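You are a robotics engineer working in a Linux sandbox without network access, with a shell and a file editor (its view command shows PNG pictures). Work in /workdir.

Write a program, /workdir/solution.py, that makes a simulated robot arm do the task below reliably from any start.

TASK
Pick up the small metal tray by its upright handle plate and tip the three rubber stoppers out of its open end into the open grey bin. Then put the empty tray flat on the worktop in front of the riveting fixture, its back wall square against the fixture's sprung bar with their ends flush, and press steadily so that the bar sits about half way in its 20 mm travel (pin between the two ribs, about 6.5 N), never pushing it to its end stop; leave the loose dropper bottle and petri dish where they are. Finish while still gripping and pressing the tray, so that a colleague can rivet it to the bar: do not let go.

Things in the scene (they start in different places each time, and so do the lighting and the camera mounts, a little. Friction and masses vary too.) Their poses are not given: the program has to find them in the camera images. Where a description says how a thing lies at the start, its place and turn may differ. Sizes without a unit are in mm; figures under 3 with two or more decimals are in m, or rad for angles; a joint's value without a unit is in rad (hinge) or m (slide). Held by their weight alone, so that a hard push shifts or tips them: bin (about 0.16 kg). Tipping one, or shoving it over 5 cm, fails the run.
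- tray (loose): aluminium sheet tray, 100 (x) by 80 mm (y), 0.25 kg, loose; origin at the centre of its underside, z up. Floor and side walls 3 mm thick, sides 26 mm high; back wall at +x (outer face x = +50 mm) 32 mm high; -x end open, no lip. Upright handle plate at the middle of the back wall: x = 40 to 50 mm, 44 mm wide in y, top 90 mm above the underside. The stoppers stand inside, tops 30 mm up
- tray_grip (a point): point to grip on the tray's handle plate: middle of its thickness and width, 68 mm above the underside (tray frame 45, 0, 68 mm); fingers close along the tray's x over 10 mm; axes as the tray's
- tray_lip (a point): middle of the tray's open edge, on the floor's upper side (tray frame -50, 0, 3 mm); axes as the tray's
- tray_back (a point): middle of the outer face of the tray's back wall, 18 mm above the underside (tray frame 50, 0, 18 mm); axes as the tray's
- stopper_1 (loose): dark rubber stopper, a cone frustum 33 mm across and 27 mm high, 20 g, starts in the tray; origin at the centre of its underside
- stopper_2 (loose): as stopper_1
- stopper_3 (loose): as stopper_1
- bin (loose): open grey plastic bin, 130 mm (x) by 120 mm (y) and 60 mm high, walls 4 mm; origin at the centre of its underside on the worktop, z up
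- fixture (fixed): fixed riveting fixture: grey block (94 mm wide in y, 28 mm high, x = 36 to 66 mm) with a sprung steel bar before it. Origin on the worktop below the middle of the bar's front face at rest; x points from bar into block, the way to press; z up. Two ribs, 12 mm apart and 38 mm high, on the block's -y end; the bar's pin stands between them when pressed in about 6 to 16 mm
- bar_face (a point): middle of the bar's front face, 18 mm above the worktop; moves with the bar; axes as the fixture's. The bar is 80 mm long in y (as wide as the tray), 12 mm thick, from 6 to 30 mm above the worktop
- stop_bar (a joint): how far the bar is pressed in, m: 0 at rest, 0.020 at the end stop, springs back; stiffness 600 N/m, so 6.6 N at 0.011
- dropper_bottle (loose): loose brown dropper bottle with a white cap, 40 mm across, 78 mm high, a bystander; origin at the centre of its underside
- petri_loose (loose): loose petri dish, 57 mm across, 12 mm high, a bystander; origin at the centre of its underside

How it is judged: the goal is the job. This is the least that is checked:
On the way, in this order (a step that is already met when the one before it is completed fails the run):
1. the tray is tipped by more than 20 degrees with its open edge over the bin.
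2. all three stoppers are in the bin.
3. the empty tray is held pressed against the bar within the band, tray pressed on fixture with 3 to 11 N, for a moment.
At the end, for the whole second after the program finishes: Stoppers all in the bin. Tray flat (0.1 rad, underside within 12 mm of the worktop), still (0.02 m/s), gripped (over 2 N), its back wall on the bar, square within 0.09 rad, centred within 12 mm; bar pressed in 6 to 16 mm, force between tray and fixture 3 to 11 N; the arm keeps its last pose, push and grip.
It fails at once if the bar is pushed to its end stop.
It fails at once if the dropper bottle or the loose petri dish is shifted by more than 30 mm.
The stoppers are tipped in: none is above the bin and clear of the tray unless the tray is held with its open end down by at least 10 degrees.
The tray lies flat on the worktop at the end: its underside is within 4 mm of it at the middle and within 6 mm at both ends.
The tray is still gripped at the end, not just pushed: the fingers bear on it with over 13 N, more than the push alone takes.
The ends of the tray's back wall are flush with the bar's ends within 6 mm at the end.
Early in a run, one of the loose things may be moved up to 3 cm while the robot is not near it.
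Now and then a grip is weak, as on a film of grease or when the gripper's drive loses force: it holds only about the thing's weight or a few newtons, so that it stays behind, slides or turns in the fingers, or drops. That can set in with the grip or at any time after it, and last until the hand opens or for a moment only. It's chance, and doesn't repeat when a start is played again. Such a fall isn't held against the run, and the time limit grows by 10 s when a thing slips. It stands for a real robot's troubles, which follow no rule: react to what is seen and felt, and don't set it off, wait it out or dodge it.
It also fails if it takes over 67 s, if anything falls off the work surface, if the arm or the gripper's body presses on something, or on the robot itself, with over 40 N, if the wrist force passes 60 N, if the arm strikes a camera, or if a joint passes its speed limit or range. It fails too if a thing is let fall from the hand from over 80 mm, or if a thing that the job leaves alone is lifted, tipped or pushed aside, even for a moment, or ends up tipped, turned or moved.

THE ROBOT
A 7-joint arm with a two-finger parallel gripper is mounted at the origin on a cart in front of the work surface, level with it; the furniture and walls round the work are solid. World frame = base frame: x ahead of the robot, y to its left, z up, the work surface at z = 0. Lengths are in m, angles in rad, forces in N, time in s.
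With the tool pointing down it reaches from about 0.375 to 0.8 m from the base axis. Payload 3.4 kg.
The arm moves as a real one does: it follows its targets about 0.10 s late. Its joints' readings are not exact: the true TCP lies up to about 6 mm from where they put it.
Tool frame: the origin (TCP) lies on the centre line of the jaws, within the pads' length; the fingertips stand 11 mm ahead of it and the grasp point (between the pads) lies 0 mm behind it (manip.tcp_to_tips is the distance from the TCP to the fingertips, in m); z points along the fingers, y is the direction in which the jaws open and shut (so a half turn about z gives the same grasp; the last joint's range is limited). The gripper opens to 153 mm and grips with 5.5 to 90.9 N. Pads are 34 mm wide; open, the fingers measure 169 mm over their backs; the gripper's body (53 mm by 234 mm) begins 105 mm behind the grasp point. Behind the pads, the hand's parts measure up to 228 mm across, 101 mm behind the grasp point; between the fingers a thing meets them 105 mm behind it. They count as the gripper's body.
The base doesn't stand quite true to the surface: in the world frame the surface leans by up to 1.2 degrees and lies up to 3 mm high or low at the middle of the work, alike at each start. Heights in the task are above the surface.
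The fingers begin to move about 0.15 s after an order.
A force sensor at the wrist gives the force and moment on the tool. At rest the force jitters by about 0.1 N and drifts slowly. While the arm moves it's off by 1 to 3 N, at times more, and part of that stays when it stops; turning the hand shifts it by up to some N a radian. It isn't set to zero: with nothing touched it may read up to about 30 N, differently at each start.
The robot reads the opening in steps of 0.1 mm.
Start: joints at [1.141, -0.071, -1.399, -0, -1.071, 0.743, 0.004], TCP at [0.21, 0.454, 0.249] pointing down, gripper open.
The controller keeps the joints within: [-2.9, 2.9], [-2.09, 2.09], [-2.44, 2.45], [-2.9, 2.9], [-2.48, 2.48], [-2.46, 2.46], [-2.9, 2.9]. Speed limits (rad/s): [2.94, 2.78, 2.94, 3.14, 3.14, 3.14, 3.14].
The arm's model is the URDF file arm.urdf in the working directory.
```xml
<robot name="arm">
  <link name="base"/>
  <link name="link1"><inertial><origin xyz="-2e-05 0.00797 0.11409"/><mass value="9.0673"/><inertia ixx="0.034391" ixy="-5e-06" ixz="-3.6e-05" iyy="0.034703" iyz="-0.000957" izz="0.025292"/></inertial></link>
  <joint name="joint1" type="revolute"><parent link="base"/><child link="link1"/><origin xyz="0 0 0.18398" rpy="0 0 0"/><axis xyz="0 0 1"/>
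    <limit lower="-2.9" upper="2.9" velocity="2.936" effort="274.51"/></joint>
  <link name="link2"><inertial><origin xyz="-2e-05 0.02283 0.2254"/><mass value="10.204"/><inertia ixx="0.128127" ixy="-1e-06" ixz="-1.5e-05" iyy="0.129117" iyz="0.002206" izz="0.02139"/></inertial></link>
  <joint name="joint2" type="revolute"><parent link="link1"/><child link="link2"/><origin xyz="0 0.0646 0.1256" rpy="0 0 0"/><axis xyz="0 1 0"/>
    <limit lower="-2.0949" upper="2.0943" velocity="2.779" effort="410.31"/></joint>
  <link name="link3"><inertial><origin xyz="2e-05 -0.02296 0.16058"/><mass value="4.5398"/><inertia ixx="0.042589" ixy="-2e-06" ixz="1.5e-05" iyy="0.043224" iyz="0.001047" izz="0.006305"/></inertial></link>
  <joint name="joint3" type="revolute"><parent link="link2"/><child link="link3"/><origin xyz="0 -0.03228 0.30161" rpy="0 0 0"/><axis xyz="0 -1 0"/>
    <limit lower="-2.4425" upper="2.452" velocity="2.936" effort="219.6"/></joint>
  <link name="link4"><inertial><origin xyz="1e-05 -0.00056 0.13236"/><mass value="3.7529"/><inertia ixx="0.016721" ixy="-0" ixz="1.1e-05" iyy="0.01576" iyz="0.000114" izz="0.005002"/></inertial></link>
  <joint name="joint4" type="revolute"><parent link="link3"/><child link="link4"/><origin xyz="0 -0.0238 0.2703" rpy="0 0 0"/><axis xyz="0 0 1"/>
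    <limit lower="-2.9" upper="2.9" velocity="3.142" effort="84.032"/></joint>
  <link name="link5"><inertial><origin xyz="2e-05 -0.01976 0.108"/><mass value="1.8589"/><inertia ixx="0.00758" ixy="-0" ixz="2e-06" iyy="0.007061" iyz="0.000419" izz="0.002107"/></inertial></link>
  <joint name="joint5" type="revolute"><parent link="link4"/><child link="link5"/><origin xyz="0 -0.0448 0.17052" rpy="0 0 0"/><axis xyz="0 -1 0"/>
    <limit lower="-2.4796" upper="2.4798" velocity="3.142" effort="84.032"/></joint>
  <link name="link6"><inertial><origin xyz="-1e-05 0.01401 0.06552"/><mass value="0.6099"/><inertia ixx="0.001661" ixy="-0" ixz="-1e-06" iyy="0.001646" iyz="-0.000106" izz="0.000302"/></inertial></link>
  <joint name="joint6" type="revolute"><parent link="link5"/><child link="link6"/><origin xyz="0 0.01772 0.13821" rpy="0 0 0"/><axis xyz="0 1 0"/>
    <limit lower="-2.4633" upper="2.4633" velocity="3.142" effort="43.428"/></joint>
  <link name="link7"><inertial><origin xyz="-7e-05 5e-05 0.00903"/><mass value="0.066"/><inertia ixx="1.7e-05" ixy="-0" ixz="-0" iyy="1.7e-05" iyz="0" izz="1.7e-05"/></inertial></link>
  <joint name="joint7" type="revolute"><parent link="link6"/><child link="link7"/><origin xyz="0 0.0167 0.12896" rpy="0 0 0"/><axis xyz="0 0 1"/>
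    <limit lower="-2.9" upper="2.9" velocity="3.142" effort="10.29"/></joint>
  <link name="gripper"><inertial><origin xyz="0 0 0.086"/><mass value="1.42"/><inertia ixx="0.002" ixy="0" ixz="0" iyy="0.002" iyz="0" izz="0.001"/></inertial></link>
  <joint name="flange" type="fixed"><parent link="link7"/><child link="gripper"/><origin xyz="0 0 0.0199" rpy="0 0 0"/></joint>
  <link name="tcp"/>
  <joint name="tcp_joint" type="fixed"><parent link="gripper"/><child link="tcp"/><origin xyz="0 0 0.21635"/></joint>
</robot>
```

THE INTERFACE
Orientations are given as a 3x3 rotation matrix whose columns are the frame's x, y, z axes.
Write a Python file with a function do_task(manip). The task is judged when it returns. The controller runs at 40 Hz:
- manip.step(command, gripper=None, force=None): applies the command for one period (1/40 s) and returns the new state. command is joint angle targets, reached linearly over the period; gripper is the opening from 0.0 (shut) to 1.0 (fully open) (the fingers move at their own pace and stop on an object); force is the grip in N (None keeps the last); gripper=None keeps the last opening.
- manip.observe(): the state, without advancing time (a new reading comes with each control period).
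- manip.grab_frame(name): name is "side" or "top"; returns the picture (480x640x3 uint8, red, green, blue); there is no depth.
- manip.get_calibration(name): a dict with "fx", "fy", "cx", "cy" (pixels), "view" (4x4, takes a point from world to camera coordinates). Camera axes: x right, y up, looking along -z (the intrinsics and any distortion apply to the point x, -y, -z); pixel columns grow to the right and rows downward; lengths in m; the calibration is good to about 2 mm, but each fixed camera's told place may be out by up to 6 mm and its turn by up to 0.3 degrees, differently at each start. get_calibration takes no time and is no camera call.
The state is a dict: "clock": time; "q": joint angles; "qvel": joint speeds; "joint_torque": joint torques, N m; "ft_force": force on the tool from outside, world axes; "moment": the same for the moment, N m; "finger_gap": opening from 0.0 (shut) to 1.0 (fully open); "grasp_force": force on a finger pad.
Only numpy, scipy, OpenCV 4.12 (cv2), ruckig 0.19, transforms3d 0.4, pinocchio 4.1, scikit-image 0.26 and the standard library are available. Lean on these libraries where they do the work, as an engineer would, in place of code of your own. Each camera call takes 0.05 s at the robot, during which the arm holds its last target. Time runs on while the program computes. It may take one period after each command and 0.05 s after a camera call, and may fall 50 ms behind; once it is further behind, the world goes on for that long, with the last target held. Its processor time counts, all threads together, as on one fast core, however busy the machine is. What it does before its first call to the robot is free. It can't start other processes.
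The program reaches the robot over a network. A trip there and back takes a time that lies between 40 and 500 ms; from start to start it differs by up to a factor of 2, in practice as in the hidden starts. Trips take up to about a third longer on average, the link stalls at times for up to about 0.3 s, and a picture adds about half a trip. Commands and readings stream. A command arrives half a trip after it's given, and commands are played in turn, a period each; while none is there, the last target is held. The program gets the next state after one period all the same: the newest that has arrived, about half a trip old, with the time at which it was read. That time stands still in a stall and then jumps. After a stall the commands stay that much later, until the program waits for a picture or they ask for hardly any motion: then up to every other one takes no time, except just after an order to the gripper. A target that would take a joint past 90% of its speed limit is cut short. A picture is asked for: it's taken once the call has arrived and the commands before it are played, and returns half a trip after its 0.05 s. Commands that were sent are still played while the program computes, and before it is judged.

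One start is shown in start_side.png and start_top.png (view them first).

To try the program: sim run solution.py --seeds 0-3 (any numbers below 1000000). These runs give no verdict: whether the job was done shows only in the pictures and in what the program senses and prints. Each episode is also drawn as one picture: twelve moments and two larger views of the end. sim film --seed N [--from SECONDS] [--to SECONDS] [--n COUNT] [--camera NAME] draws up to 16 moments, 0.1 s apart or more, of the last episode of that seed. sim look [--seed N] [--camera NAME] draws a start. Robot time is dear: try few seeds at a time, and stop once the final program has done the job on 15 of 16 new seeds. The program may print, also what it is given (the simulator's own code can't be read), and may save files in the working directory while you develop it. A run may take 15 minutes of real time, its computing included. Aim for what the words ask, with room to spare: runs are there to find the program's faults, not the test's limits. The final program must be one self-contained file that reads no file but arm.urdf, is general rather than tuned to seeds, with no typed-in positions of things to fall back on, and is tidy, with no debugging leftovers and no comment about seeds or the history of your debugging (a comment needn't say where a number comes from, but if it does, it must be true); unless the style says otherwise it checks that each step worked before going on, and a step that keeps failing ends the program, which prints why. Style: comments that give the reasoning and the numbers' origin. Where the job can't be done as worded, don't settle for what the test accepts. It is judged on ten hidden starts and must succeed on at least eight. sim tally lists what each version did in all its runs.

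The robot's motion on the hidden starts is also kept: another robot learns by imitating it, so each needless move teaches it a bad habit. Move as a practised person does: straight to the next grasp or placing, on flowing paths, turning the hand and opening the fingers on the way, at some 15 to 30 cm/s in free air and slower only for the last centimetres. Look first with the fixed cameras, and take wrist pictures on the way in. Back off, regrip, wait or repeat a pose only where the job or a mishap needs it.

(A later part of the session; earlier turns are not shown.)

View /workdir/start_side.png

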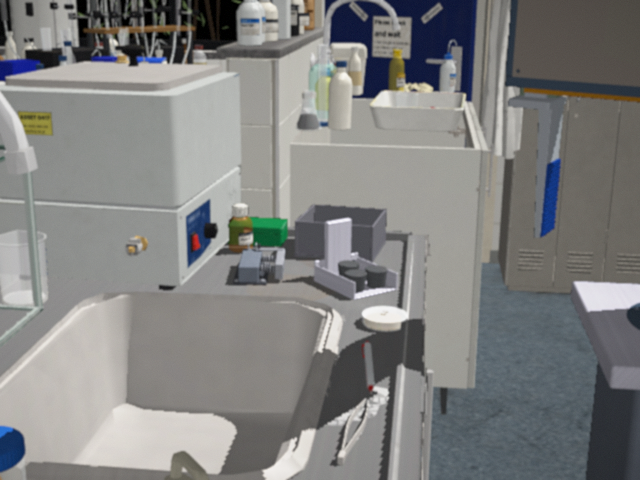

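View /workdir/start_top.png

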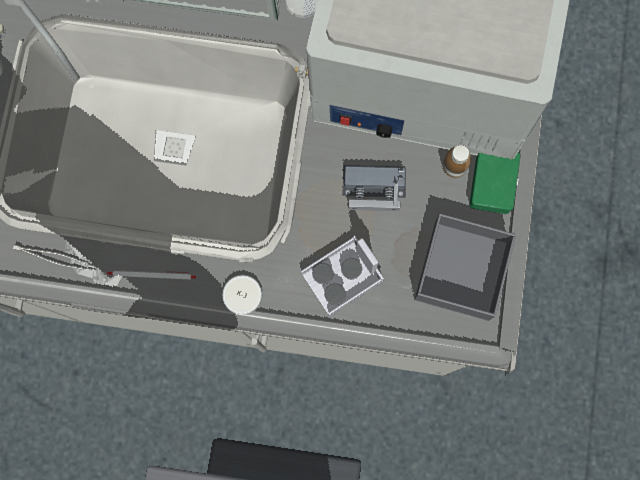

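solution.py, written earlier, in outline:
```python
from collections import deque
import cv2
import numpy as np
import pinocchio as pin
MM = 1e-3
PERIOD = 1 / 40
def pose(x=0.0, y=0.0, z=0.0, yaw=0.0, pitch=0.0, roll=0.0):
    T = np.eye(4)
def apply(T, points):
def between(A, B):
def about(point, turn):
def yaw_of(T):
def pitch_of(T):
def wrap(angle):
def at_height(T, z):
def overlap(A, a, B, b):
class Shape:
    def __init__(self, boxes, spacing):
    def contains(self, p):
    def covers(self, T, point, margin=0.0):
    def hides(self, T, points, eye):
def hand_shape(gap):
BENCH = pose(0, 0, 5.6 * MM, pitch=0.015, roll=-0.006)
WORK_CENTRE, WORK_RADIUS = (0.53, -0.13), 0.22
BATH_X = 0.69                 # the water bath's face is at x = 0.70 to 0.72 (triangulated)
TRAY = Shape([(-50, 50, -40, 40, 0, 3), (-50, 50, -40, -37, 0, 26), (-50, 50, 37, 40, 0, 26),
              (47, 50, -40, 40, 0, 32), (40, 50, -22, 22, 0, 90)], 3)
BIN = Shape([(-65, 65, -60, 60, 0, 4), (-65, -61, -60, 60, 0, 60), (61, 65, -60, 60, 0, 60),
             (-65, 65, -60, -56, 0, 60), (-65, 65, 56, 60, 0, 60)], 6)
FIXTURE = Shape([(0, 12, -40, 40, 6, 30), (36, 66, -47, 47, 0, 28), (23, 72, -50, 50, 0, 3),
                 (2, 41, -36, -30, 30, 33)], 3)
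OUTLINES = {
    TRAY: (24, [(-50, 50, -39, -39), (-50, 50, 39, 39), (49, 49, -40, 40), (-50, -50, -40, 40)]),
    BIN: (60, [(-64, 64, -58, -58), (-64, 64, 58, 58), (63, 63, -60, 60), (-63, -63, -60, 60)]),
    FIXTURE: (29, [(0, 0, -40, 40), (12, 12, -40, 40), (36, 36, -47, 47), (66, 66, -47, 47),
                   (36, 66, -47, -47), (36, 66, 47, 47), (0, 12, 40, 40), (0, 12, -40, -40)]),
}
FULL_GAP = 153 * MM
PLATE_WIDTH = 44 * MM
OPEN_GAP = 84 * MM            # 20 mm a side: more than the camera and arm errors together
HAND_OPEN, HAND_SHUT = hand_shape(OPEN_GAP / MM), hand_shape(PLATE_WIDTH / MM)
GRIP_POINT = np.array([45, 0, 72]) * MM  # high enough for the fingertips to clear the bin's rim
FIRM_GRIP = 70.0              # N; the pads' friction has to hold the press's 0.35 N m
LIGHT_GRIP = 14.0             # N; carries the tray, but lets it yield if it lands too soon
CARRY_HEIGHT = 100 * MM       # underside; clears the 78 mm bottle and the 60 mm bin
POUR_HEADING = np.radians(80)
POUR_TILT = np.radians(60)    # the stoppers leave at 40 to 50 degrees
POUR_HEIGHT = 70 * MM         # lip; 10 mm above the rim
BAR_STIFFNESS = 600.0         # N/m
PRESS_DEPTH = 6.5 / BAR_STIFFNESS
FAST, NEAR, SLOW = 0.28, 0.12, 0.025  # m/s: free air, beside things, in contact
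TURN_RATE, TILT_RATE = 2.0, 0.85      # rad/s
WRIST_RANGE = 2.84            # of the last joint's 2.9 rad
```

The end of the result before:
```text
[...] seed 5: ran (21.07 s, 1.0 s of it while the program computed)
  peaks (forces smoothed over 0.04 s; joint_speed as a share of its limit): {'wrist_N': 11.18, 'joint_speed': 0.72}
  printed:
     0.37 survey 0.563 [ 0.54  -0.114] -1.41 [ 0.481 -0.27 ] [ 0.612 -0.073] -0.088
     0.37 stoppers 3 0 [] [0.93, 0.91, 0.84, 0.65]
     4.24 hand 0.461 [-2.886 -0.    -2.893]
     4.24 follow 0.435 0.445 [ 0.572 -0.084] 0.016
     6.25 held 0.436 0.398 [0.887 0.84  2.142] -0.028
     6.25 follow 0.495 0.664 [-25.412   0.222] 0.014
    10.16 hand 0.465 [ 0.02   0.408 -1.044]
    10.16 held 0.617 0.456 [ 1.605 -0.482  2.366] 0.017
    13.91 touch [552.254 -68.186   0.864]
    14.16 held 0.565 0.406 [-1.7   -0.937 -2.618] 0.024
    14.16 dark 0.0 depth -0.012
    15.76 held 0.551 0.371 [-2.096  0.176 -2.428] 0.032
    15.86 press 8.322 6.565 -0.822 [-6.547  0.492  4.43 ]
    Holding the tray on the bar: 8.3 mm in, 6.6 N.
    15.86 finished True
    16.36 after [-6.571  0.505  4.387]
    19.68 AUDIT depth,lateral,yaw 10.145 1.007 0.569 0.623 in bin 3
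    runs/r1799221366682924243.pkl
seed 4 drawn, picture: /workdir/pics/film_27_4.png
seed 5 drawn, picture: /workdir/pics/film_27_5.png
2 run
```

```bash
cd /workdir; cat > show.py <<'E'
import sys,pickle
from solution import *
np.set_printoptions(precision=2,suppress=True,linewidth=200)
class M:
    def observe(s):return dict(q=np.zeros(7),ft_force=np.zeros(3))
A=Arm(M())
def trace(log,t0,t1,k=3):
    for i,(q,g,f,s) in enumerate(log):
        if t0<=s['clock']<=t1 and i%k==0:print(round(s['clock'],2),A.hand(q)[:3,3]*1e3,A.hand(s['q'])[:3,3]*1e3,round(pitch_of(A.hand(s['q'])),3),s['ft_force'],(s['moment']*100).round(0),round(s['finger_gap']*153,1),f,round(s['grasp_force'],1))
def sheet(pics,idx,half=80,k=3,cols=4):
    out=[]
    for i in idx:
        n,im,cal,st=pics[i];v=View(im,cal);H=A.hand(st['q']);o=np.clip((v.project(apply(H,[-.02,0,-.02]))-half).astype(int),0,[640-2*half,480-2*half])
        c=cv2.resize(im[o[1]:o[1]+2*half,o[0]:o[0]+2*half],None,fx=k,fy=k,interpolation=cv2.INTER_CUBIC);c=(255*(c/255)**.7).astype(np.uint8)[...,::-1].copy()
        cv2.putText(c,f"{i} {st['clock']:.1f}",(5,20),0,.7,(0,255,255),2);out.append(c)
    while len(out)%cols:out.append(out[0]*0)
    cv2.imwrite('m.png',np.vstack([np.hstack(out[i:i+cols]) for i in range(0,len(out),cols)]))
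E
python - <<'E'
from show import *
log,pics,L=pickle.load(open('runs/r1799221461355470208.pkl','rb'))
trace(log,11.6,15.5);print();trace(log,31.6,34)
print([(i,p[0],round(p[3]['clock'],1)) for i,p in enumerate(pics)])
sheet(pics,[2,3,5,6,7,10,12,13,16,17,18,19])
E
```

View /workdir/m.png

```text
11.61 [562.49 -50.29 104.76] [555.96 -47.97 127.61] -0.002 [-7.63  1.65 -5.77] [ 7. 15.  4.] 43.9 14.0 14.0
11.68 [568.64 -51.3   97.97] [555.39 -48.61 110.58] 0.007 [-8.26  1.05 -7.43] [ 0. 30.  4.] 43.9 14.0 14.0
11.76 [574.76 -52.31  91.93] [559.22 -49.88  99.5 ] 0.01 [-8.28  1.7  -7.6 ] [-0. 29.  5.] 43.9 14.0 14.0
11.82 [579.61 -53.11  86.24] [566.48 -51.2   94.22] 0.007 [-7.69  0.92 -5.93] [-2. 18.  4.] 43.9 14.0 14.0
11.91 [582.38 -53.56  81.28] [576.82 -52.73  90.25] -0.0 [-6.87  0.4  -4.72] [-3.  2.  5.] 43.9 14.0 14.0
11.98 [583.3  -53.71  77.68] [583.11 -53.69  86.3 ] -0.004 [-5.42  0.55 -4.53] [-4. -4.  4.] 43.9 14.0 14.0
12.06 [583.4  -53.73  75.72] [585.01 -54.    81.52] -0.003 [-6.65  0.68 -5.78] [-3.  4.  5.] 43.9 14.0 14.0
12.12 [583.4  -53.73  75.07] [584.38 -53.92  77.94] -0.001 [-6.93  1.03 -5.89] [-1. 11.  5.] 43.9 14.0 14.0
12.21 [583.4  -53.73  74.8 ] [582.92 -53.79  75.23] 0.001 [-7.54  0.94 -5.89] [-1. 16.  4.] 43.9 14.0 14.0
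12.28 [583.4  -53.73  74.2 ] [582.36 -53.79  74.4 ] 0.002 [-7.44  0.95 -5.52] [-1. 18.  5.] 43.9 14.0 14.0
12.36 [583.4  -53.73  73.6 ] [582.94 -53.87  74.52] 0.001 [-6.88  0.85 -4.92] [ 0. 13.  4.] 43.9 14.0 14.0
12.43 [583.4  -53.73  73.  ] [583.49 -53.93  74.55] -0.001 [-7.19  0.8  -5.21] [-1. 13.  5.] 43.9 14.0 14.0
12.51 [583.4  -53.73  72.4 ] [583.92 -53.96  74.56] -0.002 [-6.83  0.79 -5.03] [-1. 13.  4.] 43.9 14.0 14.0
12.58 [583.4  -53.73  71.8 ] [584.13 -53.97  74.17] -0.002 [-6.9   0.92 -5.21] [-1. 13.  5.] 43.9 14.0 14.0
12.66 [583.4  -53.73  71.2 ] [583.96 -53.95  73.28] -0.002 [-6.98  1.06 -5.07] [-1. 14.  4.] 43.9 14.0 14.0
12.72 [583.4  -53.73  70.6 ] [583.81 -53.92  72.53] -0.001 [-7.39  2.42 10.57] [25. 33.  3.] 43.9 14.0 14.0
12.81 [583.39 -53.73  72.73] [584.17 -53.95  72.54] -0.002 [-8.15  2.32 11.45] [27. 61.  2.] 43.6 70.0 70.5
13.05 [583.39 -53.73  72.73] [584.03 -53.94  72.63] -0.002 [-7.38  1.75 -0.19] [16. 24.  2.] 43.5 70.0 70.0
13.12 [583.49 -53.74  72.73] [583.95 -53.93  72.62] -0.001 [-6.84  1.46 -0.48] [ 9. 14.  3.] 43.5 70.0 70.0
13.19 [584.18 -53.86  72.73] [583.88 -53.91  72.62] -0.001 [-6.89  1.08 -1.51] [-3.  6.  5.] 43.5 70.0 70.0
13.27 [586.03 -54.16  72.73] [583.84 -53.92  72.66] -0.001 [-6.8   0.95 -3.92] [-3.  0.  6.] 43.5 70.0 70.0
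13.35 [589.03 -54.66  72.73] [584.   -53.93  72.63] 0.001 [-7.66  1.35 -2.15] [ 3. 19.  4.] 43.5 70.0 70.0
13.43 [592.56 -55.23  72.73] [585.1  -54.02  72.62] 0.003 [-9.51  1.58 -1.54] [ 0. 83.  3.] 43.5 70.0 70.0
13.5 [595.81 -55.77  72.73] [588.8  -54.33  72.65] 0.002 [-8.78  1.   -3.74] [-2. 46.  2.] 43.5 70.0 70.0
13.57 [598.46 -56.21  72.73] [593.74 -54.82  72.68] -0.0 [-7.11  1.24 -4.8 ] [-1. 17.  4.] 43.5 70.0 70.0
13.65 [600.58 -56.55  72.73] [597.01 -55.38  72.64] 0.0 [-8.37  1.49 -2.25] [ 5. 55.  2.] 43.5 70.0 70.0
13.72 [602.46 -56.86  72.73] [599.16 -55.91  72.64] 0.001 [-8.79  1.29 -1.65] [ 5. 67.  1.] 43.5 70.0 70.0
13.8 [604.31 -57.17  72.73] [600.72 -56.33  72.63] 0.002 [-10.25   2.44   0.58] [ 37. 115.  -2.] 43.5 70.0 70.0
13.88 [606.16 -57.47  72.73] [601.8  -56.63  72.63] 0.003 [-11.67   2.73   0.97] [ 41. 151.  -5.] 43.5 70.0 70.0
13.95 [607.98 -57.77  72.73] [603.34 -56.94  72.62] 0.003 [-12.42   3.14   1.67] [ 52. 175.  -8.] 43.5 70.0 70.0
14.03 [609.56 -58.03  72.73] [604.72 -57.2   72.61] 0.004 [-13.8    3.74   3.05] [ 68. 208. -11.] 43.5 70.0 70.0
14.1 [610.6  -58.2   72.73] [606.02 -57.43  72.6 ] 0.006 [-14.33   4.32   3.62] [ 76. 235. -14.] 43.5 70.0 70.0
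14.18 [611.04 -58.27  72.73] [607.18 -57.62  72.6 ] 0.006 [-14.92   4.48   4.59] [ 85. 260. -16.] 43.5 70.0 70.0
14.25 [611.11 -58.29  72.73] [607.87 -57.73  72.59] 0.007 [-15.54   4.61   4.98] [ 90. 276. -17.] 43.5 70.0 70.0
14.32 [611.11 -58.29  72.73] [608.08 -57.77  72.59] 0.007 [-15.87   4.83   5.35] [ 92. 283. -17.] 43.5 70.0 70.0
14.4 [611.11 -58.29  72.73] [608.07 -57.77  72.58] 0.008 [-15.91   4.74   5.15] [ 93. 281. -19.] 43.5 70.0 70.0
14.47 [611.11 -58.29  72.73] [608.07 -57.77  72.58] 0.008 [-15.9    4.72   5.27] [ 92. 280. -17.] 43.5 70.0 70.0
14.55 [611.11 -58.29  72.73] [608.07 -57.76  72.59] 0.008 [-15.92   4.86   5.15] [ 92. 281. -18.] 43.5 70.0 70.0
14.74 [611.08 -58.28  72.73] [609.1  -57.89  72.63] 0.005 [-10.52   1.93  -3.59] [ 25. 100.  -8.] 44.0 7.0 7.0
14.82 [610.67 -58.21  72.73] [610.32 -58.07  72.72] 0.002 [-10.15   2.51  -3.83] [ 43. 100.  -3.] 44.0 7.0 7.0
14.89 [609.24 -57.98  72.73] [610.52 -58.12  72.69] 0.002 [-10.06   2.03  -2.79] [31. 99. -1.] 44.0 7.0 7.0
14.97 [606.57 -57.54  72.73] [610.66 -58.14  72.59] 0.0 [-9.86  1.98 -0.13] [25. 97. -1.] 44.0 7.0 7.0
15.04 [603.09 -56.97  72.73] [609.86 -58.07  72.65] -0.002 [-7.73  2.21 -1.71] [37. 39.  2.] 44.0 7.0 7.0
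15.12 [599.4  -56.36  72.73] [607.25 -57.83  72.75] -0.003 [-7.2   3.78 -1.08] [63. 28. -0.] 44.0 7.0 7.0
15.19 [595.92 -55.79  72.73] [602.96 -57.41  72.78] -0.002 [-7.1   2.77 -3.04] [48. 23.  1.] 44.0 7.0 7.0
15.26 [593.25 -55.35  72.73] [599.62 -57.    72.78] -0.003 [-5.37  0.39 -3.03] [-11.  -6.   9.] 44.0 7.0 7.0
15.34 [591.82 -55.11  72.73] [595.26 -56.31  72.77] -0.001 [-5.89  0.45 -3.25] [-11.   0.   8.] 44.0 7.0 7.0
15.42 [591.41 -55.04  72.73] [592.46 -55.72  72.76] -0.0 [-6.67  0.68 -3.56] [-9.  7.  7.] 44.0 7.0 7.0
15.48 [591.38 -55.04  72.73] [591.31 -55.39  72.77] -0.0 [-7.05  0.68 -4.19] [-10.   9.   7.] 44.0 7.0 7.0

31.62 [588.13 -56.82 101.92] [588.01 -56.96 102.26] -0.0 [-7.31  0.83 -5.51] [-0. 19.  5.] 43.5 14.0 70.0
31.69 [587.96 -56.65 100.94] [587.28 -56.95 101.23] 0.002 [-7.41  0.74 -5.44] [-2. 21.  4.] 43.9 14.0 14.0
31.77 [587.37 -56.05  97.6 ] [587.14 -56.94 100.99] 0.002 [-6.9   0.67 -5.17] [-3. 12.  4.] 43.9 14.0 14.0
31.84 [586.42 -55.09  91.75] [587.04 -56.73 100.27] 0.002 [-6.96  1.21 -3.13] [19. 23.  2.] 43.9 14.0 14.0
31.93 [585.54 -54.19  85.11] [587.41 -56.12  96.92] -0.001 [-6.8  -1.4  -3.25] [-33.  11.   4.] 43.9 14.0 14.0
31.99 [585.08 -53.72  79.82] [587.02 -55.36  91.78] -0.002 [-6.61 -1.73  0.2 ] [-54.  26.   4.] 43.8 14.0 14.0
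32.08 [584.98 -53.61  76.68] [584.84 -54.52  83.74] 0.001 [-7.35 -1.65 -0.76] [-63.  29.   6.] 43.9 14.0 14.0
32.15 [584.97 -53.61  75.32] [583.06 -53.97  77.57] 0.004 [-7.59 -1.12 -1.82] [-66.  32.   6.] 43.9 14.0 14.0
32.23 [584.97 -53.61  75.01] [582.64 -53.85  74.33] 0.005 [-7.95 -1.84 -1.14] [-68.  38.   7.] 43.9 14.0 14.0
32.3 [584.97 -53.61  73.95] [583.17 -53.87  73.72] 0.004 [-8.19 -0.71 -2.17] [-41.  54.   6.] 43.9 14.0 14.0
32.37 [584.97 -53.61  73.95] [583.94 -53.7   73.94] 0.002 [-7.34  0.86 -4.69] [-2. 32.  4.] 43.5 70.0 70.0
32.57 [584.97 -53.61  73.95] [584.86 -53.5   73.96] 0.0 [-7.65  0.82 -4.57] [-4. 37.  5.] 43.5 70.0 70.0
32.63 [584.89 -53.59  73.95] [584.87 -53.51  73.96] 0.0 [-7.56  0.92 -4.65] [-5. 38.  5.] 43.5 70.0 70.0
32.72 [584.89 -53.59  73.95] [584.98 -53.52  73.97] 0.0 [-7.41  0.96 -4.53] [-3. 38.  4.] 43.5 70.0 70.0
32.79 [585.39 -53.68  73.95] [585.   -53.51  73.97] -0.0 [-7.73  0.96 -4.5 ] [-3. 38.  3.] 43.5 70.0 70.0
32.87 [586.62 -53.88  73.95] [585.06 -53.52  73.95] -0.0 [-7.91  0.86 -4.44] [-2. 42.  4.] 43.5 70.0 70.0
32.94 [588.36 -54.16  73.95] [585.64 -53.57  73.87] -0.0 [-8.9   0.72 -2.23] [-4. 65. -1.] 43.5 70.0 70.0
33.02 [590.21 -54.47  73.95] [586.88 -53.67  73.9 ] -0.0 [-8.3   0.43 -4.71] [-6. 49.  2.] 43.5 70.0 70.0
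33.09 [592.06 -54.77  73.95] [588.72 -53.82  73.89] 0.0 [-9.66  0.37 -2.99] [-20.  80.  -3.] 43.5 70.0 70.0
33.17 [593.9  -55.08  73.95] [590.57 -54.02  73.96] 0.001 [-9.6   0.68 -2.01] [-21.  88.   3.] 43.5 70.0 70.0
33.24 [595.55 -55.35  73.95] [592.68 -54.38  74.05] 0.0 [-9.66  1.02 -1.49] [-4. 89.  2.] 43.5 70.0 70.0
33.32 [596.72 -55.54  73.95] [594.59 -54.75  74.09] -0.0 [-9.21  1.89 -0.69] [21. 86.  2.] 43.5 70.0 70.0
33.39 [597.26 -55.63  73.95] [596.16 -55.04  74.09] -0.0 [-9.53  1.87 -0.93] [26. 87.  3.] 43.5 70.0 70.0
33.47 [597.37 -55.65  73.95] [597.2  -55.24  74.07] -0.0 [-9.52  2.5  -0.39] [35. 84.  3.] 43.5 70.0 70.0
33.54 [597.37 -55.65  73.95] [597.59 -55.33  74.06] -0.0 [-9.47  2.9   0.2 ] [46. 84.  4.] 43.5 70.0 70.0
33.62 [597.37 -55.65  73.95] [597.6  -55.34  74.06] -0.0 [-9.47  3.18 -0.04] [52. 82.  3.] 43.5 70.0 70.0
33.69 [597.37 -55.65  73.95] [597.6  -55.35  74.06] -0.0 [-9.43  3.3  -0.12] [57. 81.  5.] 43.5 70.0 70.0
33.77 [597.37 -55.65  73.95] [597.59 -55.36  74.06] -0.0 [-9.43  3.64  0.02] [65. 81.  4.] 43.5 70.0 70.0
33.96 [597.37 -55.65  73.95] [597.64 -55.38  74.04] -0.0 [-9.21  4.1   1.64] [78. 76.  2.] 43.5 7.0 70.0
[(0, 'top', 0.2), (1, 'side', 0.3), (2, 'side', 3.9), (3, 'side', 6.1), (4, 'top', 8.8), (5, 'side', 8.9), (6, 'side', 13.0), (7, 'side', 14.7), (8, 'top', 17.7), (9, 'side', 17.8), (10, 'side', 19.6), (11, 'side', 21.6), (12, 'side', 23.1), (13, 'side', 24.6), (14, 'top', 27.7), (15, 'side', 27.8), (16, 'side', 29.6), (17, 'side', 31.6), (18, 'side', 32.5), (19, 'side', 33.9), (20, 'top', 36.7), (21, 'side', 36.8), (22, 'side', 38.6), (23, 'side', 40.6), (24, 'side', 42.0), (25, 'side', 43.5), (26, 'top', 47.2), (27, 'side', 47.3)]
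```

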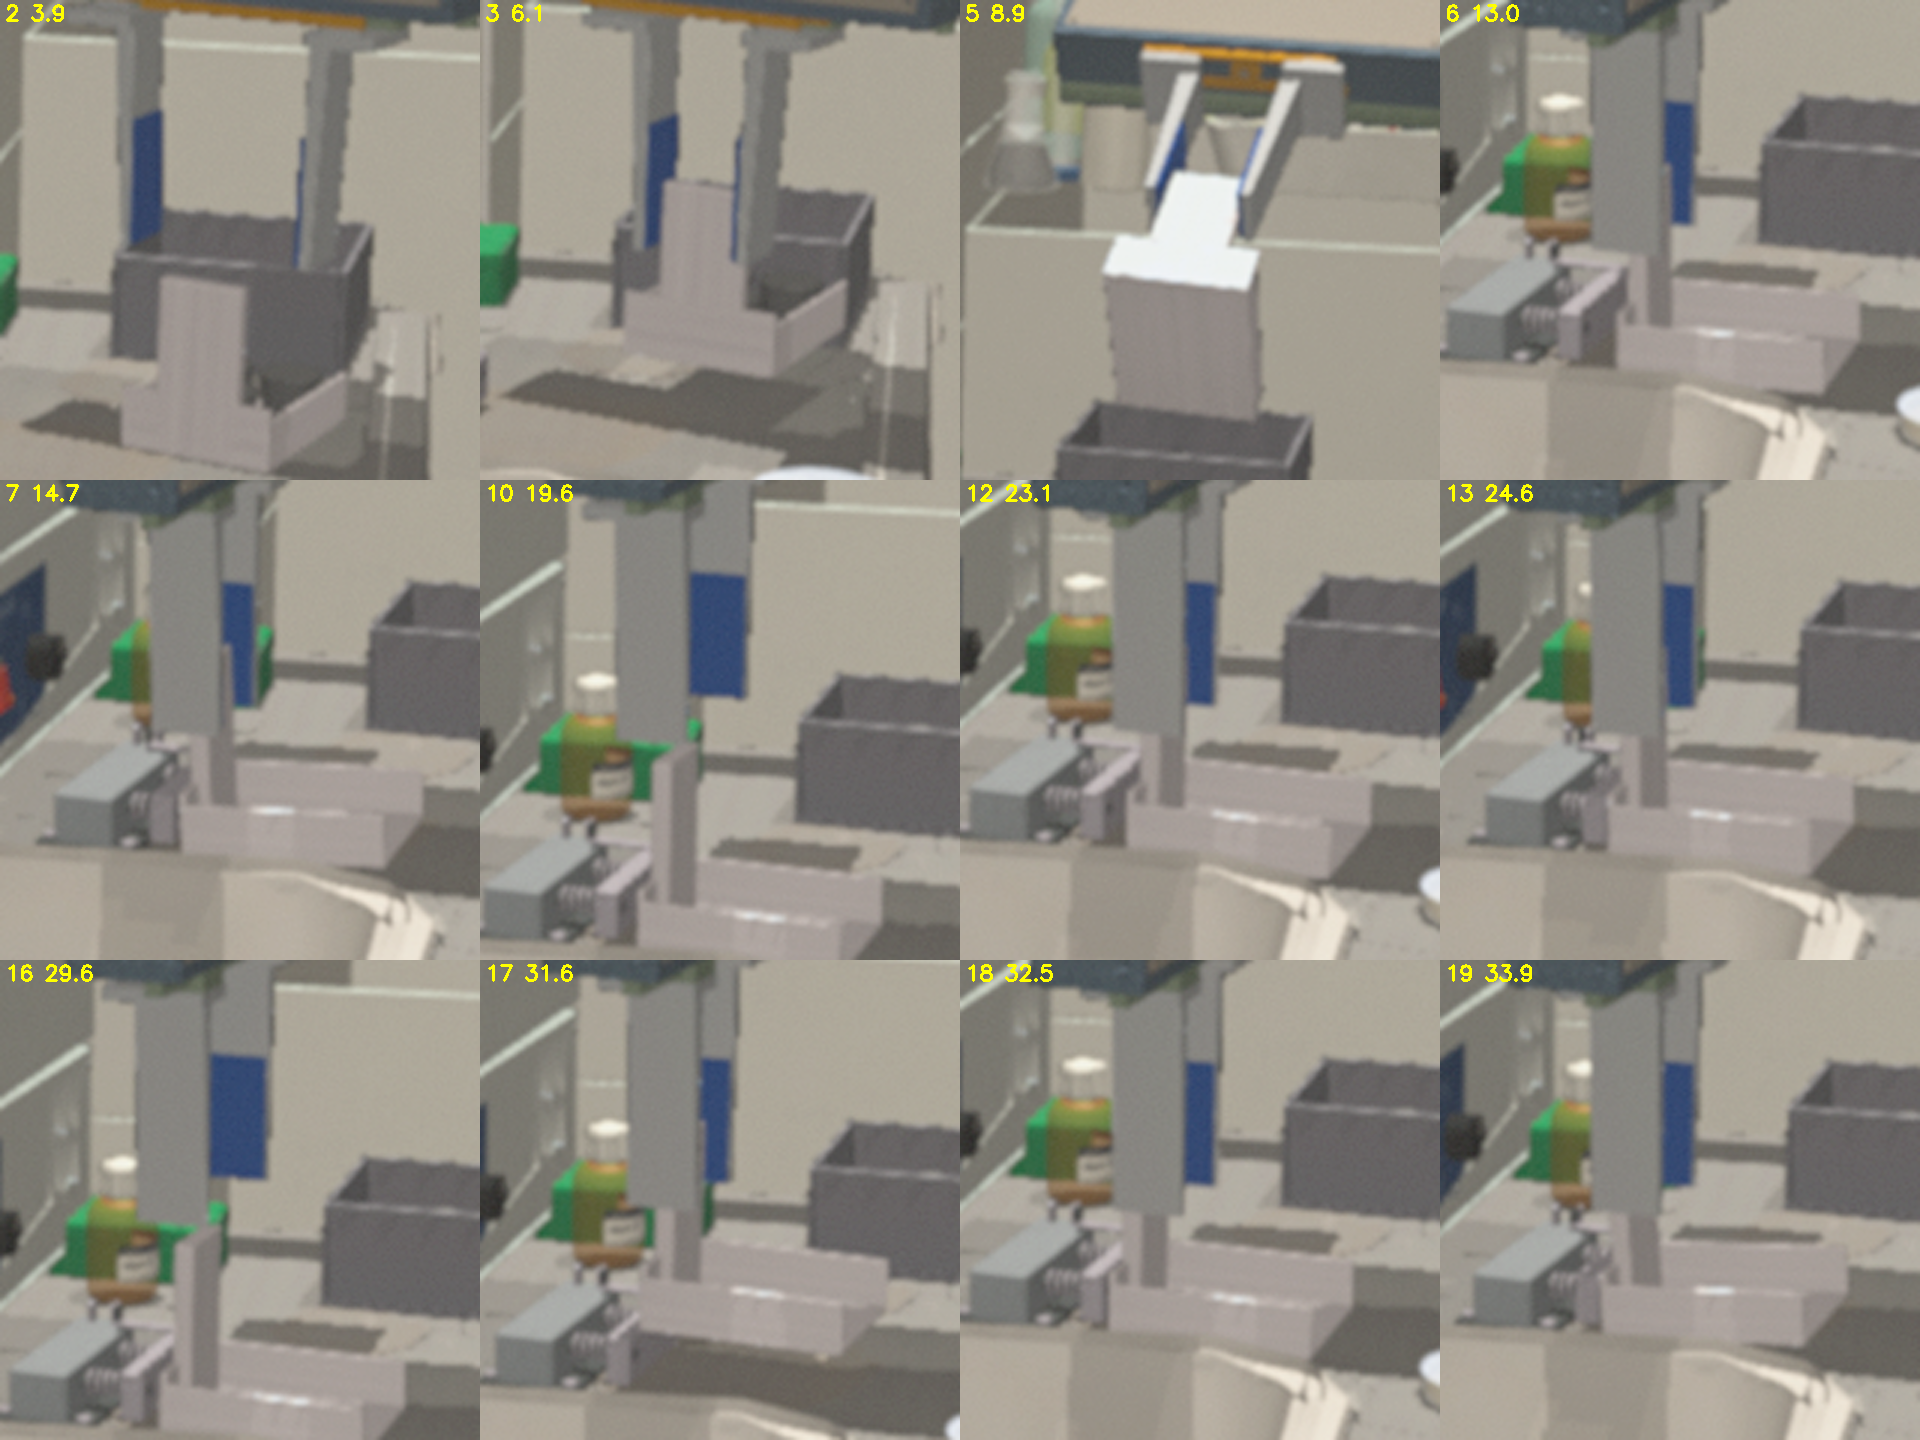

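```bash
cd /workdir; python - <<'E'
from show import *
log,pics,L=pickle.load(open('runs/r1799221461355470208.pkl','rb'))
trace(log,4.9,11.0,3);print();trace(log,21.6,23,4)
log,pics,L=pickle.load(open('runs/r1799221366682924243.pkl','rb'));print();trace(log,5.2,10.3,5)
E
```

```text
4.94 [484.85 -83.03  72.01] [483.37 -82.85  70.79] 0.001 [-7.07 -0.5  -2.32] [-5. 17.  8.] 84.0 70.0 0.0
5.03 [484.85 -83.03  72.01] [484.46 -83.03  71.55] 0.0 [-6.99 -0.33 -2.28] [-5. 18.  8.] 84.0 70.0 0.0
5.1 [484.85 -83.03  72.01] [485.1  -83.14  72.2 ] 0.0 [-6.95 -0.29 -2.28] [-5. 17.  8.] 76.5 70.0 0.0
5.17 [484.85 -83.03  72.01] [485.3  -83.17  72.45] -0.0 [-7.04 -0.4  -2.25] [-5. 17.  8.] 61.7 70.0 0.0
5.25 [484.85 -83.03  72.01] [485.95 -83.24  72.54] -0.0 [-4.1  -0.27 -2.6 ] [  3. -28.  10.] 45.5 70.0 0.5
5.33 [484.85 -83.03  72.04] [485.94 -83.23  72.54] -0.0 [-8.34 -0.8  -2.26] [-11.  50.   6.] 43.5 70.0 70.0
5.39 [484.84 -83.03  73.28] [485.93 -83.22  72.54] -0.0 [-8.26 -0.94 -2.28] [-14.  41.   7.] 43.5 70.0 70.0
5.47 [484.84 -83.03  78.72] [485.93 -83.22  72.53] -0.0 [-7.61 -0.97 -1.01] [-12.  34.   7.] 43.5 70.0 70.0
5.55 [484.83 -83.03  88.14] [485.91 -83.22  72.53] -0.0 [-7.47 -1.01 -0.41] [-16.  24.   8.] 43.5 70.0 70.0
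5.62 [484.84 -83.03  96.95] [485.78 -83.19  72.58] -0.0 [-6.12 -0.77 -5.2 ] [-10.  -6.  12.] 43.5 70.0 70.0
5.7 [484.84 -83.03 101.26] [483.81 -82.87  73.8 ] 0.0 [-6.72 -0.87 -6.95] [ 6. 13.  8.] 43.5 70.0 70.0
5.78 [484.85 -83.03 101.99] [481.74 -82.54  79.38] 0.001 [-8.24 -0.88 -7.07] [ 7. 27.  7.] 43.5 70.0 70.0
5.85 [484.85 -83.03 101.99] [482.89 -82.82  89.68] 0.001 [-8.44 -0.78 -6.36] [ 5. 24.  7.] 43.5 70.0 70.0
6.22 [484.85 -83.03 102.02] [484.18 -82.98 101.63] 0.0 [-7.02 -0.38 -6.  ] [ 5. 19.  6.] 43.5 70.0 70.0
6.3 [484.84 -83.03 103.26] [483.8  -82.86 101.07] 0.0 [-7.21 -0.68 -5.83] [ 4. 17.  7.] 43.5 70.0 70.0
6.38 [484.84 -83.03 109.12] [483.71 -82.82 101.12] 0.0 [-6.85 -0.82 -6.04] [ 3. 10.  8.] 43.5 70.0 70.0
6.44 [484.85 -83.03 122.02] [482.92 -82.67 102.27] 0.001 [-6.89 -0.7  -7.66] [ 4. 10.  8.] 43.5 70.0 70.0
6.53 [484.89 -83.55 140.13] [481.22 -82.4  109.04] 0.002 [-6.97 -0.5  -8.78] [ 5. 17.  7.] 43.5 70.0 70.0
6.6 [485.25 -87.46 157.05] [480.96 -82.43 123.24] 0.002 [-7.86 -0.21 -8.22] [ 6. 22.  7.] 43.5 70.0 70.0
6.67 [486.22 -97.91 167.55] [483.24 -83.51 143.05] 0.001 [-7.49  0.27 -5.74] [21. 20.  6.] 43.5 70.0 70.0
6.75 [ 487.79 -114.91  171.47] [487.15 -88.6  161.9 ] -0.001 [-7.83  1.9  -3.43] [33. 16.  7.] 43.5 70.0 70.0
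6.83 [ 489.67 -135.3   172.  ] [ 490.69 -100.19  174.07] -0.002 [-6.68  1.92 -3.13] [32. 10.  8.] 43.5 70.0 70.0
6.89 [ 491.57 -156.1   172.01] [ 492.16 -115.57  177.92] -0.002 [-6.46  1.51 -3.63] [18. 15.  7.] 43.5 70.0 70.0
6.97 [ 493.2  -175.3   172.23] [ 492.77 -136.18  177.1 ] -0.001 [-5.58 -0.47 -5.29] [ 6. 15.  8.] 43.5 70.0 70.0
7.04 [ 494.07 -190.22  172.97] [ 492.8  -157.53  174.97] -0.002 [-6.88 -1.35 -6.15] [-7. 19.  7.] 43.5 70.0 70.0
7.12 [ 493.99 -199.85  174.35] [ 493.35 -176.43  173.98] -0.011 [-6.66 -2.21 -7.27] [-21.  16.   9.] 43.5 70.0 70.0
7.2 [ 493.26 -206.02  176.04] [ 494.17 -191.07  174.65] -0.043 [-6.92 -1.86 -6.41] [-24.  13.  10.] 43.5 70.0 70.0
7.28 [ 492.31 -211.48  177.56] [ 494.24 -199.38  176.49] -0.092 [-6.54 -0.99 -5.61] [-25.  15.  10.] 43.5 70.0 70.0
7.35 [ 491.3  -217.22  178.73] [ 493.64 -205.82  178.77] -0.152 [-6.34 -1.03 -5.69] [-33.  20.  11.] 43.5 70.0 70.0
7.42 [ 490.23 -223.25  179.51] [ 492.58 -212.23  180.65] -0.215 [-6.76 -0.42 -5.76] [-48.  24.  12.] 43.5 70.0 70.0
7.5 [ 489.12 -229.55  179.9 ] [ 491.33 -218.72  181.8 ] -0.278 [-7.39 -1.11 -5.59] [-65.  27.  14.] 43.5 70.0 70.0
7.58 [ 487.97 -236.09  180.14] [ 490.12 -225.14  182.36] -0.341 [-7.2  -0.91 -5.49] [-80.  29.  16.] 43.5 70.0 70.0
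7.64 [ 486.78 -242.84  180.8 ] [ 489.07 -230.91  182.52] -0.398 [-7.11  0.14 -5.66] [-93.  31.  17.] 43.5 70.0 70.0
7.72 [ 485.56 -249.78  182.24] [ 487.67 -238.24  182.61] -0.469 [-6.61 -0.94 -6.18] [-111.   32.   18.] 43.5 70.0 70.0
7.79 [ 484.31 -256.88  184.18] [ 486.49 -244.21  183.04] -0.526 [-6.11 -1.2  -6.51] [-124.   33.   19.] 43.5 70.0 70.0
7.88 [ 483.03 -264.1   185.98] [ 485.09 -251.93  184.47] -0.596 [-5.85 -0.68 -6.42] [-136.   35.   20.] 43.5 70.0 70.0
7.94 [ 481.74 -271.43  187.34] [ 484.09 -258.38  186.14] -0.653 [-7.02  0.2  -6.66] [-145.   36.   21.] 43.5 70.0 70.0
8.03 [ 480.43 -278.83  188.22] [ 482.9  -266.68  188.18] -0.723 [-7.01 -0.7  -5.66] [-155.   35.   21.] 43.5 70.0 70.0
8.1 [ 479.12 -286.26  188.62] [ 481.74 -274.19  189.53] -0.786 [-7.14 -1.73 -6.62] [-166.   37.   23.] 43.5 70.0 70.0
8.18 [ 477.87 -293.37  188.61] [ 480.49 -281.68  190.25] -0.85 [-7.16 -1.92 -5.97] [-175.   36.   23.] 43.5 70.0 70.0
8.25 [ 476.88 -299.    188.44] [ 479.22 -289.13  190.3 ] -0.913 [-6.69 -0.89 -5.46] [-181.   38.   25.] 43.5 70.0 70.0
8.32 [ 476.31 -302.2   188.31] [ 478.11 -296.36  189.35] -0.97 [-7.02 -1.07 -6.56] [-200.   40.   25.] 43.5 70.0 70.0
8.4 [ 476.13 -303.24  188.28] [ 477.23 -302.23  187.38] -1.013 [-7.78 -1.91 -7.44] [-212.   39.   24.] 43.5 70.0 70.0
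8.47 [ 476.11 -303.34  188.27] [ 476.53 -305.26  185.72] -1.036 [-7.38 -1.96 -7.53] [-221.   42.   25.] 43.5 70.0 70.0
8.55 [ 476.11 -303.34  188.27] [ 476.08 -305.15  185.97] -1.044 [-7.18 -1.04 -7.73] [-213.   40.   25.] 43.5 70.0 70.0
8.62 [ 476.11 -303.34  188.27] [ 475.88 -303.85  187.9 ] -1.045 [-7.17 -1.05 -6.65] [-203.   39.   27.] 43.5 70.0 70.0
8.7 [ 476.11 -303.34  188.27] [ 476.08 -302.93  189.73] -1.045 [-6.84 -0.56 -6.32] [-197.   37.   25.] 43.5 70.0 70.0
9.13 [ 476.12 -303.29  188.3 ] [ 476.34 -302.75  188.48] -1.047 [-6.8  -0.88 -6.35] [-204.   38.   25.] 43.5 70.0 70.0
9.21 [ 476.27 -302.46  188.7 ] [ 476.26 -302.95  188.37] -1.047 [-6.99 -0.81 -6.28] [-205.   38.   26.] 43.5 70.0 70.0
9.28 [ 476.77 -299.61  190.09] [ 476.31 -303.06  188.41] -1.046 [-6.93 -0.94 -6.43] [-198.   39.   29.] 43.5 70.0 70.0
9.35 [ 477.71 -294.28  192.69] [ 476.73 -303.2   187.66] -1.036 [-7.05 -1.88 -6.72] [-213.   39.   21.] 43.5 70.0 70.0
9.43 [ 478.95 -287.3   196.09] [ 476.91 -301.12  187.37] -1.009 [-7.13 -1.84 -7.67] [-217.   42.   25.] 43.5 70.0 70.0
9.51 [ 480.25 -279.88  199.54] [ 477.59 -295.2   189.71] -0.956 [-7.01 -2.42 -7.4 ] [-208.   41.   24.] 43.5 70.0 70.0
9.58 [ 481.55 -272.51  202.51] [ 478.58 -287.47  194.25] -0.897 [-6.9  -1.39 -5.8 ] [-189.   39.   25.] 43.5 70.0 70.0
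9.66 [ 482.83 -265.24  204.82] [ 479.92 -279.11  199.49] -0.832 [-7.02 -1.27 -5.35] [-168.   37.   25.] 43.5 70.0 70.0
9.73 [ 484.1  -258.04  206.65] [ 481.46 -271.26  203.68] -0.768 [-7.01 -1.27 -5.16] [-158.   35.   23.] 43.5 70.0 70.0
9.8 [ 485.36 -250.91  207.94] [ 482.75 -264.73  206.17] -0.711 [-6.58 -2.02 -5.01] [-151.   35.   21.] 43.5 70.0 70.0
9.88 [ 486.59 -243.95  207.96] [ 484.15 -256.72  208.12] -0.64 [-7.91 -1.54 -5.14] [-138.   34.   21.] 43.5 70.0 70.0
9.96 [ 487.77 -237.25  206.15] [ 485.38 -249.62  209.05] -0.577 [-7.43 -2.04 -5.35] [-125.   33.   19.] 43.5 70.0 70.0
10.03 [ 488.91 -230.75  202.89] [ 486.71 -242.8   208.78] -0.513 [-7.61 -1.55 -5.57] [-111.   32.   18.] 43.5 70.0 70.0
10.11 [ 490.03 -224.38  199.  ] [ 488.   -236.2   206.86] -0.45 [-7.47 -1.3  -5.66] [-100.   31.   18.] 43.5 70.0 70.0
10.18 [ 491.11 -218.27  194.75] [ 489.05 -229.62  203.42] -0.387 [-7.19 -0.69 -5.04] [-87.  29.  16.] 43.5 70.0 70.0
10.26 [ 492.11 -212.56  189.98] [ 489.88 -223.07  199.16] -0.324 [-6.68 -0.52 -5.39] [-73.  27.  15.] 43.5 70.0 70.0
10.33 [ 493.06 -207.18  184.78] [ 490.74 -216.83  194.56] -0.261 [-7.4  -1.08 -5.86] [-58.  26.  14.] 43.5 70.0 70.0
10.4 [ 494.17 -201.59  179.62] [ 491.56 -211.71  190.23] -0.205 [-7.33 -0.06 -5.45] [-46.  23.  13.] 43.5 70.0 70.0
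10.47 [ 496.16 -194.4   175.44] [ 492.5  -206.18  185.08] -0.142 [-7.24 -1.31 -5.82] [-35.  22.  11.] 43.5 70.0 70.0
10.56 [ 499.63 -184.43  172.98] [ 493.73 -199.06  179.46] -0.078 [-6.58 -1.81 -5.98] [-27.  19.  11.] 43.5 70.0 70.0
10.63 [ 504.48 -171.88  172.11] [ 495.52 -189.98  175.25] -0.035 [-8.19 -1.73 -6.23] [-18.  22.  11.] 43.5 70.0 70.0
10.71 [ 509.98 -158.1   172.  ] [ 498.78 -178.12  172.55] -0.011 [-7.36 -1.05 -5.99] [-5. 23.  9.] 43.5 70.0 70.0
10.78 [ 515.58 -144.14  172.  ] [ 503.78 -165.02  171.75] -0.002 [-7.43 -1.   -6.66] [ 0. 16.  8.] 43.5 70.0 70.0
10.86 [ 521.18 -130.18  172.  ] [ 509.65 -152.03  171.91] -0.001 [-7.44 -0.26 -5.63] [-1. 17.  8.] 43.5 70.0 70.0
10.93 [ 526.78 -116.23  172.  ] [ 516.02 -139.25  172.24] -0.001 [-6.66 -0.22 -5.35] [-2. 11.  8.] 43.5 70.0 70.0

21.66 [585.9  -54.47 101.92] [585.66 -54.63 102.09] 0.0 [-7.    2.69 -5.45] [18. 21.  5.] 43.8 14.0 13.8
21.76 [585.73 -54.38 100.1 ] [585.   -54.58 101.1 ] 0.002 [-7.21  0.86 -5.17] [ 1. 18.  4.] 43.9 14.0 14.0
21.85 [585.14 -54.09  93.72] [584.81 -54.56 100.67] 0.002 [-7.51  1.01 -4.57] [ 1. 19.  5.] 43.9 14.0 14.0
21.96 [584.47 -53.76  84.85] [585.62 -54.42  96.75] -0.001 [-6.92  1.   -3.68] [-2. 11.  5.] 43.9 14.0 14.0
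22.06 [584.2  -53.62  78.35] [584.74 -53.95  87.96] -0.0 [-6.74  1.44 -4.83] [-2. 12.  5.] 43.9 14.0 14.0
22.15 [584.18 -53.61  75.55] [582.43 -53.48  79.08] 0.004 [-6.93  1.18 -6.28] [-0. 18.  4.] 43.9 14.0 14.0
22.26 [584.18 -53.61  75.01] [581.64 -53.33  73.71] 0.006 [-7.07  1.21 -6.2 ] [-0. 19.  5.] 43.9 14.0 14.0
22.36 [584.18 -53.61  74.41] [582.98 -53.44  73.67] 0.003 [-6.71  0.9  -5.26] [-0. 13.  4.] 43.9 14.0 14.0
22.46 [584.18 -53.61  73.61] [584.07 -53.53  74.26] 0.001 [-7.09  1.17 -5.07] [-1. 14.  4.] 43.9 14.0 14.0
22.56 [584.18 -53.61  72.81] [584.67 -53.58  74.32] -0.001 [-7.23  0.89 -5.42] [-0. 16.  5.] 43.9 14.0 14.0
22.66 [584.18 -53.61  72.01] [585.04 -53.61  74.07] -0.002 [-7.11  0.88 -5.26] [-2. 15.  4.] 43.9 14.0 14.0
22.76 [584.18 -53.61  71.21] [584.8  -53.58  73.12] -0.002 [-7.54  0.86 -4.97] [-1. 16.  5.] 43.9 14.0 14.0
22.85 [584.18 -53.61  72.61] [584.8  -53.59  72.4 ] -0.002 [-9.    0.92 13.09] [-9. 76.  2.] 43.9 14.0 14.0
22.96 [584.18 -53.61  72.61] [584.87 -53.58  72.44] -0.002 [-8.8   1.72  2.95] [19. 79.  1.] 43.5 70.0 70.0

5.22 [ 549.7  -158.19   72.01] [ 549.16 -157.73   71.16] 0.001 [ 2.52 -8.72 -1.25] [-52. -21.  33.] 84.0 70.0 0.0
5.35 [ 549.7  -158.19   72.01] [ 550.07 -158.     72.21] -0.0 [ 2.77 -8.61 -1.45] [-51. -23.  34.] 73.5 70.0 0.0
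5.47 [ 549.7  -158.19   72.01] [ 550.21 -158.03   72.43] -0.0 [ 1.24 -8.4  -0.4 ] [-43. -81.  35.] 47.2 70.0 2.7
5.6 [ 549.7  -158.19   72.54] [ 550.64 -158.18   72.48] -0.001 [ 2.38 -8.98 -2.43] [-56.  -1.  39.] 43.5 70.0 70.0
5.72 [ 549.69 -158.19   81.59] [ 550.6  -158.19   72.51] -0.001 [ 3.21 -8.44 -4.04] [-47. -26.  35.] 43.5 70.0 70.0
5.85 [ 549.7  -158.19   96.95] [ 547.86 -157.53   76.3 ] 0.002 [ 2.51 -8.95 -6.13] [-60. -19.  36.] 43.5 70.0 70.0
5.97 [ 549.7  -158.19  101.93] [ 548.77 -157.95   92.31] 0.001 [ 1.87 -8.76 -4.63] [-58. -18.  35.] 43.5 70.0 70.0
6.1 [ 549.7  -158.19  101.99] [ 553.38 -159.36  105.45] -0.004 [ 3.06 -8.81 -3.01] [-62. -34.  32.] 43.5 70.0 70.0
6.46 [ 549.7  -158.19  103.26] [ 548.75 -158.04  101.06] 0.001 [ 2.65 -8.47 -5.23] [-59. -23.  33.] 43.5 70.0 70.0
6.58 [ 549.68 -158.18  116.94] [ 548.67 -158.02  101.47] 0.001 [ 2.94 -8.84 -5.62] [-61. -29.  34.] 43.5 70.0 70.0
6.71 [ 549.47 -158.22  146.26] [ 546.51 -157.52  109.09] 0.004 [ 2.06 -8.66 -7.57] [-60. -24.  36.] 43.5 70.0 70.0
6.83 [ 546.92 -158.57  167.55] [ 547.19 -157.78  136.23] 0.003 [ 2.44 -9.05 -6.63] [-56. -21.  34.] 43.5 70.0 70.0
6.96 [ 541.26 -159.36  171.97] [ 551.2  -159.19  167.31] -0.004 [ 3.73 -8.65 -3.29] [-56. -37.  29.] 43.5 70.0 70.0
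7.08 [ 534.77 -160.26  172.  ] [ 548.06 -159.8   178.14] -0.009 [ 2.91 -8.92 -3.87] [-57. -38.  26.] 43.5 70.0 70.0
7.21 [ 528.28 -161.16  172.  ] [ 538.3  -159.77  175.65] -0.004 [ 1.8  -7.56 -4.94] [-53. -22.  23.] 43.5 70.0 70.0
7.33 [ 521.79 -162.07  172.  ] [ 530.58 -160.38  174.01] -0.001 [ 1.96 -7.82 -4.84] [-50. -23.  14.] 43.5 70.0 70.0
7.46 [ 515.3  -162.97  172.  ] [ 524.44 -161.39  174.38] -0.002 [ 3.37 -8.65 -4.88] [-46. -27.   5.] 43.5 70.0 70.0
7.58 [ 508.81 -163.87  172.  ] [ 518.11 -162.31  174.59] -0.003 [ 2.53 -8.46 -5.24] [-45. -23.  -3.] 43.5 70.0 70.0
7.71 [ 502.32 -164.77  172.  ] [ 511.57 -163.18  174.53] -0.002 [ 2.66 -7.96 -5.14] [-43. -21. -11.] 43.5 70.0 70.0
7.83 [ 495.83 -165.68  172.  ] [ 505.06 -164.06  174.5 ] -0.002 [ 1.78 -7.46 -5.47] [-41. -18. -17.] 43.5 70.0 70.0
7.96 [ 489.34 -166.58  172.  ] [ 498.59 -164.94  174.51] -0.002 [ 2.15 -7.29 -5.39] [-42. -16. -23.] 43.5 70.0 70.0
8.08 [ 482.92 -167.59  172.04] [ 492.1  -165.82  174.51] -0.002 [ 2.36 -7.7  -5.1 ] [-39. -14. -27.] 43.5 70.0 70.0
8.21 [ 477.82 -170.55  172.96] [ 485.54 -167.    174.53] -0.001 [ 1.53 -7.18 -5.26] [-41.  -8. -28.] 43.5 70.0 70.0
8.33 [ 475.27 -177.43  175.45] [ 479.92 -167.89  174.96] -0.02 [ 1.51 -6.05 -5.09] [-38.  -7. -27.] 43.5 70.0 70.0
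8.46 [ 473.64 -186.43  177.97] [ 476.37 -171.49  177.23] -0.091 [ 1.3  -5.64 -5.57] [-45.   4. -28.] 43.5 70.0 70.0
8.58 [ 471.9  -196.32  179.5 ] [ 474.82 -182.41  180.78] -0.192 [ 1.92 -6.8  -4.41] [-86.   4. -32.] 43.5 70.0 70.0
8.71 [ 470.03 -206.94  180.04] [ 472.83 -194.47  182.56] -0.297 [ 2.28 -8.63 -4.73] [-112.    9.  -33.] 43.5 70.0 70.0
8.83 [ 468.04 -218.19  181.17] [ 470.63 -205.31  182.84] -0.403 [ 1.63 -7.8  -4.42] [-131.   13.  -36.] 43.5 70.0 70.0
8.96 [ 465.97 -229.93  184.15] [ 468.42 -216.34  183.14] -0.509 [ 1.03 -7.89 -4.42] [-153.   19.  -36.] 43.5 70.0 70.0
9.08 [ 463.84 -242.02  186.92] [ 466.33 -227.96  185.29] -0.616 [ 0.29 -8.65 -4.32] [-169.   24.  -37.] 43.5 70.0 70.0
9.21 [ 461.67 -254.35  188.4 ] [ 464.5  -240.32  188.36] -0.721 [ 0.46 -8.63 -5.  ] [-183.   28.  -41.] 43.5 70.0 70.0
9.33 [ 459.54 -266.42  188.62] [ 462.49 -252.77  190.21] -0.827 [ 1.46 -8.38 -3.96] [-194.   32.  -41.] 43.5 70.0 70.0
9.46 [ 458.11 -274.53  188.35] [ 460.4  -265.19  190.26] -0.931 [ 0.58 -8.94 -4.81] [-204.   37.  -41.] 43.5 70.0 70.0
9.58 [ 457.77 -276.48  188.27] [ 458.81 -275.84  187.67] -1.011 [  0.25 -10.53  -5.14] [-220.   41.  -43.] 43.5 70.0 70.0
9.71 [ 457.76 -276.5   188.27] [ 457.83 -279.15  186.01] -1.042 [  1.01 -10.16  -5.72] [-227.   43.  -43.] 43.5 70.0 70.0
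9.83 [ 457.76 -276.5   188.27] [ 457.56 -276.93  188.76] -1.045 [ 0.59 -9.2  -4.35] [-208.   40.  -41.] 43.5 70.0 70.0
```

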